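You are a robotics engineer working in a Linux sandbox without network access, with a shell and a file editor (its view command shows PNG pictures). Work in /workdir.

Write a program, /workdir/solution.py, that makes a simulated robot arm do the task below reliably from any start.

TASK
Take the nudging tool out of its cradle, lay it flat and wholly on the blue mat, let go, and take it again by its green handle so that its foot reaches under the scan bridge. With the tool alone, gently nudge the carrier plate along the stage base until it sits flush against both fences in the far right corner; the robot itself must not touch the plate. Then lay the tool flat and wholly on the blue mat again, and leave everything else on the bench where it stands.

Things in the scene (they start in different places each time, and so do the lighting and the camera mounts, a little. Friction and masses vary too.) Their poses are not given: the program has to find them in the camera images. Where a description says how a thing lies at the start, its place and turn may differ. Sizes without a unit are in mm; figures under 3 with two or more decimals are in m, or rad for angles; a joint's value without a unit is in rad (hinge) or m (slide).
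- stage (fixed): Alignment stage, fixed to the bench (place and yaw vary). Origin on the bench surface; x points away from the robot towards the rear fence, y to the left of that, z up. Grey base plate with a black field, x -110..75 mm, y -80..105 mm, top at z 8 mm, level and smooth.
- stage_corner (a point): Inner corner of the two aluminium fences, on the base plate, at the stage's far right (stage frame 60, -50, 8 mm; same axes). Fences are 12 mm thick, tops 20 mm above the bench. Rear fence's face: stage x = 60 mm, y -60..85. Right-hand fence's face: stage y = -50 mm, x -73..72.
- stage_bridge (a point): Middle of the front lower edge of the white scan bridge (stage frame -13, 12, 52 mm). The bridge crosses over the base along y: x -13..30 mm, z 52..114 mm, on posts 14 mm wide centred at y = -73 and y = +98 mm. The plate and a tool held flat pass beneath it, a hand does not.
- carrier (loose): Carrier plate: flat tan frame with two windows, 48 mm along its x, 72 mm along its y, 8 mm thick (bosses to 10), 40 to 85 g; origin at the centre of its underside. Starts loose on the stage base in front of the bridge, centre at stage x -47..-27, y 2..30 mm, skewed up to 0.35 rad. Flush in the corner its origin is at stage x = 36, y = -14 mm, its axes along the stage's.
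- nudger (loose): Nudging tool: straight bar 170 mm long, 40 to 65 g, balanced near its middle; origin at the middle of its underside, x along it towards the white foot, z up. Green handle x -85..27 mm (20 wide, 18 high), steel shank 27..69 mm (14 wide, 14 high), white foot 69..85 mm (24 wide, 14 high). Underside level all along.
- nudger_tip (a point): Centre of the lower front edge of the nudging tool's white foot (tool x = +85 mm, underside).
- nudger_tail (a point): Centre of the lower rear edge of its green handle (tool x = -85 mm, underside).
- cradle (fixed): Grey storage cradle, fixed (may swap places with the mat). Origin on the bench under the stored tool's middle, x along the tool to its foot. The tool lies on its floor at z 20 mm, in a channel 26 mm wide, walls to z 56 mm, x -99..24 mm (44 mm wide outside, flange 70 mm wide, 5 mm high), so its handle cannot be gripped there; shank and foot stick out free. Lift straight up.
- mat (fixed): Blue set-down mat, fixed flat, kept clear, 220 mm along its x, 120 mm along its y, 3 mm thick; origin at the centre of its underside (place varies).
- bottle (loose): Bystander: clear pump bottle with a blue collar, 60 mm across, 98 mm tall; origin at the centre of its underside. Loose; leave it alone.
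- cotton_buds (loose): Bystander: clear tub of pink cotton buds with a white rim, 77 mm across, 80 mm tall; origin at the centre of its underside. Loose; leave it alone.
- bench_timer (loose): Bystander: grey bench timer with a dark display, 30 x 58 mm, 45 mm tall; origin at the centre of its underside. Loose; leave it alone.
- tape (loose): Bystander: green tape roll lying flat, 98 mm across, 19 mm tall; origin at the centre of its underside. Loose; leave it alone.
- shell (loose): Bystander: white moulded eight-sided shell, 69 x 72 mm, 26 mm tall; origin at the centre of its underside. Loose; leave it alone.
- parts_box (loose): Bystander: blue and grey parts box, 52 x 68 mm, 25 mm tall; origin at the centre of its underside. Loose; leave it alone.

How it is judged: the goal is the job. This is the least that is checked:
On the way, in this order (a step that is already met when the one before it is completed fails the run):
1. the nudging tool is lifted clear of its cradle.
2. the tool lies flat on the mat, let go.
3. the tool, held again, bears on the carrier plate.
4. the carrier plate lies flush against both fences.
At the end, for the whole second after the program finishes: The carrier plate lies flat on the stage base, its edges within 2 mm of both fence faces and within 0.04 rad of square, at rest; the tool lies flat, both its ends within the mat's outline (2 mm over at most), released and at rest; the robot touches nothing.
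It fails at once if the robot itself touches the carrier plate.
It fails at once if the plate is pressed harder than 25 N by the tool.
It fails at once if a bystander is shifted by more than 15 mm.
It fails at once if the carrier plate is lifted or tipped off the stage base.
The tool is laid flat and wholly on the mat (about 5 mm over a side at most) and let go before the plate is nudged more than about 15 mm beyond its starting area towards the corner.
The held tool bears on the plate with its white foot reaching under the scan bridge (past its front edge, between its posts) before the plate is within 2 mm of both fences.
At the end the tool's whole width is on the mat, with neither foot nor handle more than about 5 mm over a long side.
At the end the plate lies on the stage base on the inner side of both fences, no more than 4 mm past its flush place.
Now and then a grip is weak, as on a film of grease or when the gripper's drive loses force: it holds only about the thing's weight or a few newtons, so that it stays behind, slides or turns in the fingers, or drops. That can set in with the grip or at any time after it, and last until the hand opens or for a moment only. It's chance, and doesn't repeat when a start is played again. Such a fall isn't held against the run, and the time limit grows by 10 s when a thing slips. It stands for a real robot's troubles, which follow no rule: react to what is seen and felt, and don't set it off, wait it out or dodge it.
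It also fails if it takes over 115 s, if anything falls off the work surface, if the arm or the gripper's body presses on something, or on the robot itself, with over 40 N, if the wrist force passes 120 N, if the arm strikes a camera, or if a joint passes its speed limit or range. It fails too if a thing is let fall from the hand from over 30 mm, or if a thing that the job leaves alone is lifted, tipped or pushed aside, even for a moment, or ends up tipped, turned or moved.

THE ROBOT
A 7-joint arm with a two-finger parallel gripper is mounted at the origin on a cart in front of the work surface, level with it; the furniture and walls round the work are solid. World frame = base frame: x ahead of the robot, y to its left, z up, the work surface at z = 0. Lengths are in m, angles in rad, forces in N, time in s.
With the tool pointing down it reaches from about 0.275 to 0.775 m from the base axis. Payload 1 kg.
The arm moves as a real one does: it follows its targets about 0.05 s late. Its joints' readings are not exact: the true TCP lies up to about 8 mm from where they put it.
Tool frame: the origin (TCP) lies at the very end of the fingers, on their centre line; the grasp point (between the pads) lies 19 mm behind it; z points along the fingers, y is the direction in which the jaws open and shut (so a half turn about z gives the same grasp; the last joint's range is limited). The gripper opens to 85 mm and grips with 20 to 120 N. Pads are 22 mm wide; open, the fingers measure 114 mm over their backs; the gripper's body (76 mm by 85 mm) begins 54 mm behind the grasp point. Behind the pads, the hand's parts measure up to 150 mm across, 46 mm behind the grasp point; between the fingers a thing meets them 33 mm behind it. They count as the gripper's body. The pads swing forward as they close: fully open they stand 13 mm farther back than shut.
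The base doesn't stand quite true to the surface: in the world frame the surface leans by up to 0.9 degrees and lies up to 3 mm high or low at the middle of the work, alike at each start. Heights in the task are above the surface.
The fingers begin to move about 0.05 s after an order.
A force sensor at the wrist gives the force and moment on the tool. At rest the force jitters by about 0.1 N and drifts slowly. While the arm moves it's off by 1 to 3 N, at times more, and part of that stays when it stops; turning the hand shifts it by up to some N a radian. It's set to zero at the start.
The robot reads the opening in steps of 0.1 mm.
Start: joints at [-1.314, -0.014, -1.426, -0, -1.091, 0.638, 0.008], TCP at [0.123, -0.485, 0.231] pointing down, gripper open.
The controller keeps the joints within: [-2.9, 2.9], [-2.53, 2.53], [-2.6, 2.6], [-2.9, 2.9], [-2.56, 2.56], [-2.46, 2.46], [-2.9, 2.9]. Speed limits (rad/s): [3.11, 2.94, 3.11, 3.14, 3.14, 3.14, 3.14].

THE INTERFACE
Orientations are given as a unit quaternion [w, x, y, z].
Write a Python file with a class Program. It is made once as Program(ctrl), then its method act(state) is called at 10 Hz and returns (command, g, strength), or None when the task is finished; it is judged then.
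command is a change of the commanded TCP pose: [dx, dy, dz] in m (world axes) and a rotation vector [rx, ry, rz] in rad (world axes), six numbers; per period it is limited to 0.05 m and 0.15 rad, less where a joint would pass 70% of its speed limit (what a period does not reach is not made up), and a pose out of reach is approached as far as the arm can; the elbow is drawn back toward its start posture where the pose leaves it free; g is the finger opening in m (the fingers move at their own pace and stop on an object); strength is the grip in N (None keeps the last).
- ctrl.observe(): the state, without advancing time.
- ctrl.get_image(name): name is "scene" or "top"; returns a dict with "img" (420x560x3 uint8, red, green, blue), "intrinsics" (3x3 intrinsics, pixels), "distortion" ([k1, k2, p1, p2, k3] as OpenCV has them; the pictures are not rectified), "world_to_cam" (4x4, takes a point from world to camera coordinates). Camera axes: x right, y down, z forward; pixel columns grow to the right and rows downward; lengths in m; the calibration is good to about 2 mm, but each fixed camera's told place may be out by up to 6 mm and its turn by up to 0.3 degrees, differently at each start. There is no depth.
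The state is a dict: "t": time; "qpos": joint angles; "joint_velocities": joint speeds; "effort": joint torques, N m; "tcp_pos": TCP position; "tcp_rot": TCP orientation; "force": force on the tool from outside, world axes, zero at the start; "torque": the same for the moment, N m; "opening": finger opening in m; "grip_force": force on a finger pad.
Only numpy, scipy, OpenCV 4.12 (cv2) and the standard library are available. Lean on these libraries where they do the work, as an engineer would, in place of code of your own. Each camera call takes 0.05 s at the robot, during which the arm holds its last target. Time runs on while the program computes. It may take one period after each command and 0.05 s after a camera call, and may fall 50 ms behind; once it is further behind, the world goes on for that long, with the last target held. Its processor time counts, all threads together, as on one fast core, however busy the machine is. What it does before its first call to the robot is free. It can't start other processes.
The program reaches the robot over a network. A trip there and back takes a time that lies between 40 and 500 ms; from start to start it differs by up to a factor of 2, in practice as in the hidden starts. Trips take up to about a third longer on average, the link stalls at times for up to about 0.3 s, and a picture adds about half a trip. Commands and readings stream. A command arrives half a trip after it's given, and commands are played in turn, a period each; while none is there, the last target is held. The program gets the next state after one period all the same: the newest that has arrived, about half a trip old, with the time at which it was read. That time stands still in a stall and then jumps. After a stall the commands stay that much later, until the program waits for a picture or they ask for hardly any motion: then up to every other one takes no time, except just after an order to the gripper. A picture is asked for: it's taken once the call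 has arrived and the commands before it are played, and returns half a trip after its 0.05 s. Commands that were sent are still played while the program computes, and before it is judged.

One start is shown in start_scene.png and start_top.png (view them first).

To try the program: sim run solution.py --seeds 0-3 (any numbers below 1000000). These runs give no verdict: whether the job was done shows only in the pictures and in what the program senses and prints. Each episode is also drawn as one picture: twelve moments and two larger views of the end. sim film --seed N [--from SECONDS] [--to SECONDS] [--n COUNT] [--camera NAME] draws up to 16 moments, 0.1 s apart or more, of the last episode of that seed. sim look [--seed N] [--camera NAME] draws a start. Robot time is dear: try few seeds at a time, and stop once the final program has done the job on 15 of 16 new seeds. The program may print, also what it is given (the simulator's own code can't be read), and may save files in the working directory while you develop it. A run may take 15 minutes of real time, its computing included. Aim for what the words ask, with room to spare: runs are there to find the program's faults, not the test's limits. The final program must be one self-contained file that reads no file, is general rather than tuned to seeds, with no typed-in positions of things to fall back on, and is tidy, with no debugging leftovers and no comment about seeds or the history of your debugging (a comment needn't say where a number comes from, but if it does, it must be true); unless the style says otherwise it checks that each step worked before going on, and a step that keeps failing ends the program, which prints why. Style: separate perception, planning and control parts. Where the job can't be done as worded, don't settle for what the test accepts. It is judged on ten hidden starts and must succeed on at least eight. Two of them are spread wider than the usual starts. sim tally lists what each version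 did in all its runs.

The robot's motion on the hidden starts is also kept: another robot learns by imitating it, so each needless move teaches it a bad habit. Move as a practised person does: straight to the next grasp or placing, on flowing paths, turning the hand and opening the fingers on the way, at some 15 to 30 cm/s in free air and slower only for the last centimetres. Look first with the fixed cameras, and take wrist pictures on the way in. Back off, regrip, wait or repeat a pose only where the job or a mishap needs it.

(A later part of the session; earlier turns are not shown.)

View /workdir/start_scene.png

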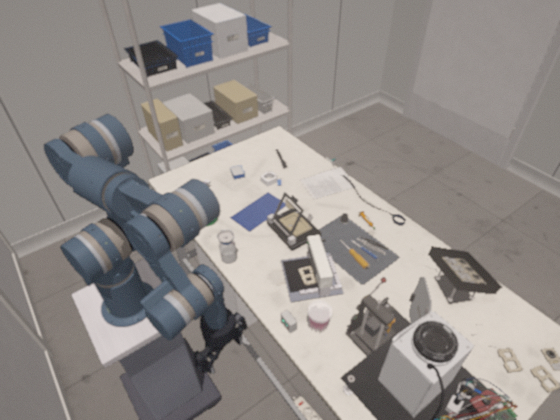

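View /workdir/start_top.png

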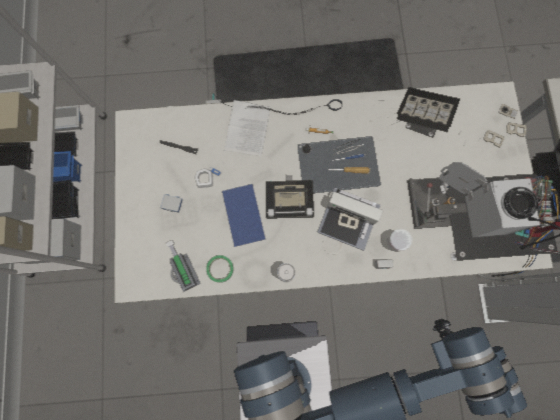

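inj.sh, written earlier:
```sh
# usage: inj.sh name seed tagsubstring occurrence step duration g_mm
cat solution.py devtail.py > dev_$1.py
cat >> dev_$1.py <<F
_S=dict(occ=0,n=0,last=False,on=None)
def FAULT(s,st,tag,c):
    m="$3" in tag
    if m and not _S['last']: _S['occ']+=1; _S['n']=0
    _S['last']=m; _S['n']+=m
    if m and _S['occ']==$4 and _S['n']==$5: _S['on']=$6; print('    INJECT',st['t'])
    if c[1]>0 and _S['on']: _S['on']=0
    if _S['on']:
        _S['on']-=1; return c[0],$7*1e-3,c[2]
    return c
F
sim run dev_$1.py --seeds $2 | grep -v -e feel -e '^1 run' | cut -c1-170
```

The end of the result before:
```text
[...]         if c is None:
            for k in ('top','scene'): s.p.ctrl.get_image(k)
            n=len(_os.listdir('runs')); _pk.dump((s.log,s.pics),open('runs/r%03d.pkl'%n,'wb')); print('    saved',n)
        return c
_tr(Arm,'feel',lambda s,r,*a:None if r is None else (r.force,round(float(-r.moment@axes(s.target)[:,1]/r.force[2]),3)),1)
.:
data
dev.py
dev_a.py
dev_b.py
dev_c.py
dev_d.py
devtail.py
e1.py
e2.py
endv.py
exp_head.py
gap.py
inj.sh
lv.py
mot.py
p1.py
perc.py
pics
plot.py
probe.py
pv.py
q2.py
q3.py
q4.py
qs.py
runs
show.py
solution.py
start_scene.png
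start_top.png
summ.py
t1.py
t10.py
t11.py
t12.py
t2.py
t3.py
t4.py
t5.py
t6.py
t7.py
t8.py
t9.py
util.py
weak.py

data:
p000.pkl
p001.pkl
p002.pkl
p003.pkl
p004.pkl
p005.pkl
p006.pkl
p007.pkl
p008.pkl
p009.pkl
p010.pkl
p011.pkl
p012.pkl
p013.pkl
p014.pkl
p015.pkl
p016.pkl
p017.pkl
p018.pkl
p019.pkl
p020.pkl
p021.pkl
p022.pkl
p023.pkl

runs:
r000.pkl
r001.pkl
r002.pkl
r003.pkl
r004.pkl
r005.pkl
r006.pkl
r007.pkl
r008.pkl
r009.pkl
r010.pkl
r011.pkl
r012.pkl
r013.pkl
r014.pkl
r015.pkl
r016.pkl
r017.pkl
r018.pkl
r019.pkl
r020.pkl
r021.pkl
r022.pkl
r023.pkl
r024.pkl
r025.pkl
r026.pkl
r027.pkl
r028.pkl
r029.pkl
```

```bash
cd /workdir && sed -n 785,852p solution.py; cat util.py t5.py t10.py t12.py q4.py qs.py inj.sh summ.py endv.py
```

```text
        return self.hand(tool_at(self.eyes.stage, tip, height))

    def run(self):
        try:
            self.resting = self.eyes.survey()
        except Mishap as reason:
            print(f"Giving up: {reason}.")
            return
        for count in range(1, self.MAX_MISHAPS + 1):
            try:
                yield from self.work()
                print("Done: the plate is flush against both fences and the tool lies on the mat.")
                return
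            except Mishap as reason:
                print(f"Mishap {count} at {self.arm.state['t']:.1f} s: {reason}.")
                self.steady = self.arm.watch_grip = False
                if isinstance(reason, Lost) or self.grip is None:
                    self.grip = self.resting = self.arm.held_width = None
        print("Giving up: too many mishaps.")

    def work(self):
        """Carry on from whatever state the job is in."""
        if self.grip is None:
            if self.resting is None:
                yield from self.search()
                if self.plate_done and self.eyes.within_mat(self.resting):
                    return
            yield from self.pick_up()
        if not self.plate_done:
            if not (self.steady and self.grip is BY_HANDLE and self.mat_offset is not None):
                yield from self.lay_down()
                yield from self.change_grip()
            yield from self.nudge()
        yield from self.lay_down()
        yield from self.arm.move([self.arm.target + 0.07 * UP], FREE)
        require(self.eyes.tool_on_mat(self.resting), "the tool doesn't lie properly on the mat")

    def way_out(self):
        return [] if self.grip is None else [self.hand(tool) for tool in way_out(self.eyes.stage, self.held())]

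    def travel(self, route, speeds, height, **options):
        """Draw the tool out from under the bridge if need be, cross at a height, follow the route."""
        out = self.way_out()
        start = (out or [self.arm.target])[-1]
        over = crossing(start, route[0], height + bench_level(start)[2])
        yield from self.arm.move(out + over + route, [0.15] * len(out) + [FREE] * len(over) + speeds, **options)

    def close_on(self, grip):
        """Shut the fingers on the tool; the width at which they stop tells what they have met."""
        arm = self.arm
        for _ in range(3):
            width = yield from arm.close(grip.force)
            if -4 < width - grip.width < 2 and not arm.grip_is_weak():
                self.grip, self.resting, self.steady, self.from_mat = grip, None, True, False
                arm.held_width, arm.watch_grip = width * MM, True
                return
            print(f"No proper grip ({width:.1f} mm, {arm.state['grip_force']:.0f} N); gripping again.")
            yield from arm.open(grip.opening, confirm=True)
            shift = np.zeros(5)
            if width < 8:  # above the tool
                shift = -4 * MM * UP
            elif grip is BY_SHANK and width > 16:  # on the foot, or else on the handle or the cradle
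                shift[:2] = axes(arm.target)[:2, 0] * (-9 if 21.5 < width < 30 else 10) * MM
            self.offset = self.offset + shift
            yield from arm.move([arm.target + shift], SLIDE)
        raise Mishap("the fingers get no proper grip on the tool")

    def pick_up(self):
import numpy as np, cv2, pickle
def load(i): return pickle.load(open('data/p%03d.pkl'%i,'rb'))
def proj(c,P):
    T=c['world_to_cam']; return cv2.projectPoints(np.asarray(P,float).reshape(-1,3),cv2.Rodrigues(T[:3,:3])[0],T[:3,3],c['intrinsics'],c['distortion'])[0].reshape(-1,2)
def ortho(c,z=0,x=(0.2,0.85),y=(-0.6,0.65),r=0.002):
    X,Y=np.meshgrid(np.arange(x[1],x[0],-r),np.arange(y[1],y[0],-r),indexing='ij')
    uv=proj(c,np.stack([X,Y,X*0+z],-1)).reshape(*X.shape,2).astype('f4')
    return cv2.remap(c['img'],uv[...,0],uv[...,1],cv2.INTER_CUBIC)[...,::-1].copy()
def run(n): return pickle.load(open('runs/r%03d.pkl'%n,'rb'))
def crop(c,P,w=45,k=4):
    u,v=proj(c,P)[0].astype(int)
    im=cv2.copyMakeBorder(c['img'],w,w,w,w,0)[v:v+2*w,u:u+2*w,::-1]
    im=cv2.resize(im,None,fx=k,fy=k,interpolation=cv2.INTER_CUBIC)
    p=(proj(c,P)[0]-[u-w,v-w]+.5)*k
    cv2.circle(im,tuple(p.astype(int)),2,(0,0,255),-1); return im
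def overlay(shot,view,items,P,w=40,k=10):
    from solution import to_world
    u,v=view.project(np.array(P[:3])).astype(int)
    im=cv2.resize(shot['img'][v-w//2:v+w//2,u-w:u+w,::-1],None,fx=k,fy=k,interpolation=cv2.INTER_CUBIC)
    for pose,E in items:
        for p in view.project(to_world(pose,E[:,:3])): cv2.circle(im,tuple(((p-[u-w,v-w//2]+.5)*k).astype(int)),1,(0,0,255),-1)
    return im
from util import *; from solution import *; import time
np.set_printoptions(suppress=True,linewidth=200,precision=3)
class C:
    def __init__(s,d): s.d=d
    def get_image(s,n): return s.d[n]
for i in range(24):
    d=load(i); e=Perception(C({k:d[k][0] for k in('top','scene')})); t=time.time(); tool=e.survey(); t=time.time()-t
    top=e.look('top'); b=find_handle(top,3.14)
    print(i,tool,'rev',round(b[3],2),'mat',e.mat[3].round(2),fit_mat(top,e.mat)[1].round(2),np.array(plate_in(e.stage,e.plate)),e.shift['scene']*1e3,round(t,2))
for n in (2,3):
  L,P=run(n); c=C({'top':P[0][1],'scene':P[0][2]}); e=Perception(c); e.survey()
  for p in P:
    c.d={'top':p[1],'scene':p[2]}; hand=np.r_[p[3]['tcp_pos'],p[4][3:]]; hand[2]-=.008
    if p[0] in('lifted','overmat'):
      f=lambda a:tool_in(hand,BY_SHANK,a)
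      print(p[0],match_handle(e.look('scene'),map(f,np.arange(-1.6,1.61,.1))),f(0))
    if p[0] in('released','pre2'):
      ex=place(e.mat,z=3); r=e.tool_on_mat(ex); print(p[0],fit_mat(e.look('scene'),e.mat)[1],match_handle(e.look('scene'),[ex])[0],r if r is None else (to_local(ex,r[:3]),r[3]-ex[3]))
    if p[0] in('stage','touch','up','push0','push1','push2','fence'):
      g=tool_in(hand+[0,0,.002,0,0],Grip(-20,2,.35,0,0,0)); r=fit_front(e.look('top'),e.stage,g); pl=find_plate(e.look('top'),e.stage,r)
      print(p[0],r if r is None else (tip_in(e.stage,r),tip_in(e.stage,r)-tip_in(e.stage,g),round(r[3]-g[3],3)),pl if pl is None else np.array(plate_in(e.stage,pl)))
from util import *; from solution import *; import os
np.set_printoptions(suppress=True,precision=2,linewidth=160)
class C:
    def __init__(s,d): s.d=d
    def get_image(s,n): return s.d[n]
st=np.zeros(5)
for p in ((-25,30,-.35),(-20,37,-.5),(-25,30,.35),(-27,20,-.2),(-47,2,.35)): print(p,np.array(side_stroke(st,place(st,p[0],p[1],8,p[2])).path).round().tolist())
S=[{k:load(i)[k][0] for k in('top','scene')} for i in range(24)]; D=[]
for n in range(6,29):
    L,P=run(n); Q=np.array([l[0]['qpos'] for l in L]); r=np.array([np.hypot(*l[0]['tcp_pos'][:2]) for l in L])
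    if n>=22: S.append({p[0]:p[1] for p in P[:2]})
    if n%4==0: print(n,Q.min(0),Q.max(0),r.min().round(3),r.max().round(3))
    if n>=17:
      a,b=ortho(P[0][1],.03,(.3,.8),(-.6,.55),.0025),ortho(P[-2][1],.03,(.3,.8),(-.6,.55),.0025); D.append(np.clip(cv2.absdiff(a,b)*3.,0,255).astype('u1'))
cv2.imwrite('pics/z2.png',np.vstack([np.hstack(D[j:j+3]) for j in range(0,12,3)]))
ims=[]
for d in S:
    e=Perception(C(d)); t=e.survey(); v=e.look('top'); f=e.mat if e.mat[1]<.25 else e.cradle
    X,Y=np.meshgrid(np.arange(150,-240,-1.6),np.arange(130,-230,-1.6),indexing='ij')
    im=cv2.remap(d['top']['img'],v.project(to_world(f,np.dstack([X,Y,X*0+80]))).astype('f4'),None,cv2.INTER_CUBIC)[...,::-1].copy()
    g=lambda x,y:(int((130-y)/1.6),int((150-x)/1.6))
    if f is e.mat: cv2.rectangle(im,g(-15,68),g(-55,-68),(0,0,255)); cv2.rectangle(im,g(0,42),g(-86,-42),(0,0,255))
    cv2.rectangle(im,g(66,70),g(36,-70),(0,255,255)); ims.append(im)
ims+=[ims[0]*0]*(32-len(ims))
cv2.imwrite('pics/z1.png',np.vstack([np.hstack(ims[j:j+8]) for j in range(0,32,8)]))
from util import *; from solution import *
S=[load(i)['top'][0] for i in range(24)]+[run(n)[1][0][1] for n in range(22,29)]; ims=[]
for s in S:
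    v=View(s); q=find_stage(v)
    X,Y=np.meshgrid(np.arange(0,-320,-1.6),np.arange(240,-160,-1.6),indexing='ij')
    im=cv2.remap(s['img'],v.project(to_world(q,np.dstack([X,Y,X*0+45]))).astype('f4'),None,cv2.INTER_CUBIC)[...,::-1].copy()
    for tip,yaw,col in (((-90,-14),-.5,(0,0,255)),((7,-23),-.5,(0,0,255)),((-30,34),0,(255,0,0))):
      f=np.array([tip[0]*MM,tip[1]*MM,0,yaw,0])
      for box in ((-170,0,-11,11),(-122,-85,-32,32)):
        p=to_world(f,[(box[0],box[2],0),(box[1],box[2],0),(box[1],box[3],0),(box[0],box[3],0)])/MM
        cv2.polylines(im,[np.int32(np.c_[(240-p[:,1])/1.6,-p[:,0]/1.6])],True,col)
    ims.append(im)
ims+=[ims[0]*0]*(32-len(ims))
cv2.imwrite('pics/z1.png',np.vstack([np.hstack(ims[j:j+8]) for j in range(0,32,8)]))
from qs import *
G=np.array(list(itertools.product((-49,-25),(0,1.),(-.12,-.03,0,.03,.12),(.08,.15,.25,.5),(24,32),(-2,0,2))),float)
def trial(a,b,y0,y1,frac):
    x0,g,th,mu,c,e=G.T; z=x0*0; P=np.c_[x0,-50+g+36*np.cos(th)+np.where(th>0,17,24)*abs(np.sin(th)),th]
    p0=P[:,:2]+mv(R(th),np.c_[z-24,np.clip(a+30*th,0,14)]); p1=np.c_[z+11.9,z-14+b]
    def T(p,y): return np.c_[p-mv(R(z+y),np.array([0,12.]))+np.c_[z,e],z+y]
    W=[T(p0-[6,0],y0),T(p0+(p1-p0)*frac,y1),T(p1,y1)]
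    P,F=path(P,W,mu,c,n=100)
    o=str((a,b,y0,y1))
    for m in (.08,.15,.25,.5):
        s=mu==m; gap=P[:,1]+14; o+=' | gap %.1f (sq %.1f, mean %.1f) th %.2f F %.0f'%(gap[s].max(),gap[s&(abs(th)<.05)].max(),gap[s].mean(),abs(P[s,2]).max(),F[s].max())
    print(o,flush=True)
from multiprocessing import Pool
Pool(4).starmap(trial,[(a,b,-.45,-.45,.5) for a in (4,6,8,10,12) for b in (-2,0,2,4)]+[(a,b,-.5,y,.7) for a,b in ((8,0),(8,3),(10,3)) for y in (-.04,-.1)])
import numpy as np, itertools,sys
def R(a): return np.stack([np.stack([np.cos(a),-np.sin(a)],-1),np.stack([np.sin(a),np.cos(a)],-1)],-2)
mv=lambda M,v:(M@v[...,None])[...,0]
cr=lambda a,b:a[...,0]*b[...,1]-a[...,1]*b[...,0]
PC=np.array([[24,36],[24,-36],[-24,36],[-17,-36.]])
def step(P,T0,T1,mu,c,side):
    # P plate (n,3); T tool tip pose
    C=[]; Rp=R(P[:,2])
    for f in ([(0,-12),(-16,-12)] if side else [(0,12),(0,-12)]):
        a=T0[:,:2]+mv(R(T0[:,2]),np.array(f,float)); b=T1[:,:2]+mv(R(T1[:,2]),np.array(f,float))
        l=mv(Rp.transpose(0,2,1),a-P[:,:2])
        if side: gap=np.where(abs(l[:,0])<24,l[:,1]-36,99); n=-Rp[:,:,1]
        else: gap=np.where((abs(l[:,1])<36)&(l[:,0]<-20),-24-l[:,0],99); n=Rp[:,:,0]
        C.append((a-P[:,:2],n,gap,b-a))
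    if side:
      for k in (0,2):
        r=mv(Rp,PC[k]); l=P[:,:2]+r-T0[:,:2]
        gap=np.where(l[:,0]>0,99,np.where((l[:,0]>-16)&(l[:,1]<-11),-12-l[:,1],-7-l[:,1]))
        C.append((r,np.broadcast_to([0,-1.],r.shape),gap,(T1-T0)[:,:2]))
    for k in (0,1): r=mv(Rp,PC[k]); C.append((r,np.broadcast_to([-1.,0],r.shape),60-P[:,0]-r[:,0],r*0))
    for k in (1,3): r=mv(Rp,PC[k]); C.append((r,np.broadcast_to([0,1.],r.shape),P[:,1]+r[:,1]+50,r*0))
    W=np.c_[c*0+1,c*0+1,1/c**2]; d=P*0; J=[]
    for r,n,g,u in C:
        t=np.c_[-n[:,1],n[:,0]]; jn=np.c_[n,cr(r,n)]; jt=np.c_[t,cr(r,t)]
        J.append((jn,jt,(u*n).sum(1)-g,(u*t).sum(1),(jn*jn*W).sum(1),(jt*jt*W).sum(1)))
    L=np.zeros((len(C),2,len(P)))
    for it in range(25):
        for l,(jn,jt,bn,bt,mn,mt) in zip(L,J):
            x=np.maximum(l[0]+(bn-(jn*d).sum(1))/mn,0); d+=(x-l[0])[:,None]*jn*W; l[0]=x
            x=np.clip(l[1]+(bt-(jt*d).sum(1))/mt,-mu*l[0],mu*l[0]); d+=(x-l[1])[:,None]*jt*W; l[1]=x
    return P+d,L[:4 if side else 2,0].sum(0)/(np.linalg.norm(T1[:,:2]-T0[:,:2],axis=1)+1e-6)
def path(P,W,mu,c,side=False,n=70):
    F=0
    for A,B in zip(W,W[1:]):
        for i in range(n):
            P,f=step(P,A+(B-A)*i/n,A+(B-A)*(i+1)/n,mu,c,side); F=np.maximum(F,f)
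    return P,F
G=np.array(list(itertools.product((-49,-25),(-2,16,34),(-.42,-.2,0,.2,.42),(.15,.3,.5,.9),(25,38),(-2,2))),float)
def trial(k,b,hmax,yawk,lim=16):
    x0,y0,th,mu,c,e=G.T; P=G[:,:3].copy()
    dy=np.clip(-7-y0,-hmax*(36-x0),5); psi=np.arctan2(dy,36-x0)
    off=np.clip(k*th-b*psi,-lim,lim)
    p0=P[:,:2]+mv(R(th),np.c_[x0*0-24,off]); p1=np.c_[x0*0+12,y0+dy]
    u=(p1-p0)/(p1-p0)[:,:1]; E=np.c_[e*0,e,e*0]
    W=[np.c_[p0-u*14,psi*yawk]+E,np.c_[p1-u*18,psi*yawk]+E,np.c_[p1-u*.3,psi*0]+E]
    P,F=path(P,W,mu,c)
    print(k,b,hmax,yawk,end=' ')
    for m in (.15,.3,.5,.9):
        s=mu==m; print('| y %.0f..%.0f rel %.0f..%.0f th %.2f F %.0f'%(P[s,1].min(),P[s,1].max(),(P[:,1]-p1[:,1])[s].min(),(P[:,1]-p1[:,1])[s].max(),abs(P[s,2]).max(),F[s].max()),end=' ')
    print(flush=True)
if __name__=='__main__':
  from multiprocessing import Pool
  Pool(4).starmap(trial,[(k,b,h,y) for y in (0,.5) for h in (.3,.45) for k in (0,20,40) for b in (10,30,50)])
# usage: inj.sh name seed tagsubstring occurrence step duration g_mm
cat solution.py devtail.py > dev_$1.py
cat >> dev_$1.py <<F
_S=dict(occ=0,n=0,last=False,on=None)
def FAULT(s,st,tag,c):
    m="$3" in tag
    if m and not _S['last']: _S['occ']+=1; _S['n']=0
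    _S['last']=m; _S['n']+=m
    if m and _S['occ']==$4 and _S['n']==$5: _S['on']=$6; print('    INJECT',st['t'])
    if c[1]>0 and _S['on']: _S['on']=0
    if _S['on']:
        _S['on']-=1; return c[0],$7*1e-3,c[2]
    return c
F
sim run dev_$1.py --seeds $2 | grep -v -e feel -e '^1 run' | cut -c1-170
from util import *; import sys,itertools
for n in sys.argv[1:]:
  L,P=run(int(n)); print('run',n)
  for tag,g in itertools.groupby(L,lambda l:l[3]):
    g=list(g); F=np.array([l[0]['force'] for l in g]); i=np.linalg.norm(F,axis=1).argmax()
    print('  %5.1f %3d %-50s'%(g[0][0]['t'],len(g),tag),F[i].round(1),'%.1f %.0f'%(g[-1][0]['opening']*1e3,g[-1][0]['grip_force']))
from util import *; from solution import *; import sys
class C:
    def __init__(s,d): s.d=d
    def get_image(s,n): return s.d[n]
ims=[]
for n in sys.argv[1:]:
  L,P=run(int(n)); e=Perception(C({p[0]:p[1] for p in P[:2]})); e.survey(); r=[]
  X,Y=np.meshgrid(np.arange(80,-20,-.5),np.arange(60,-70,-.5),indexing='ij')
  for k,shot,_,_ in P[-2:]:
    v=View(shot,e.shift[k]); im=cv2.remap(shot['img'],v.project(to_world(e.stage,np.dstack([X,Y,X*0+16]))).astype('f4'),None,cv2.INTER_CUBIC)[...,::-1].copy()
    for y in (22,-50): im[::6,int((60-y)*2)]=(0,0,255)
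    for x in (12,60): im[int((80-x)*2),::6]=(0,0,255)
    r.append(im)
  X,Y=np.meshgrid(np.arange(150,-150,-1.5),np.arange(75,-75,-1.5),indexing='ij'); v=View(P[-1][1],e.shift['scene'])
  r.append(cv2.remap(P[-1][1]['img'],v.project(to_world(e.mat,np.dstack([X,Y,X*0+10]))).astype('f4'),None,cv2.INTER_CUBIC)[...,::-1].copy())
  im=np.hstack(r); cv2.putText(im,n,(3,15),0,.5,(0,255,255)); ims.append(im)
while len(ims)%3: ims.append(ims[0]*0)
cv2.imwrite('pics/z1.png',np.vstack([np.hstack(ims[j:j+3]) for j in range(0,len(ims),3)]))
```

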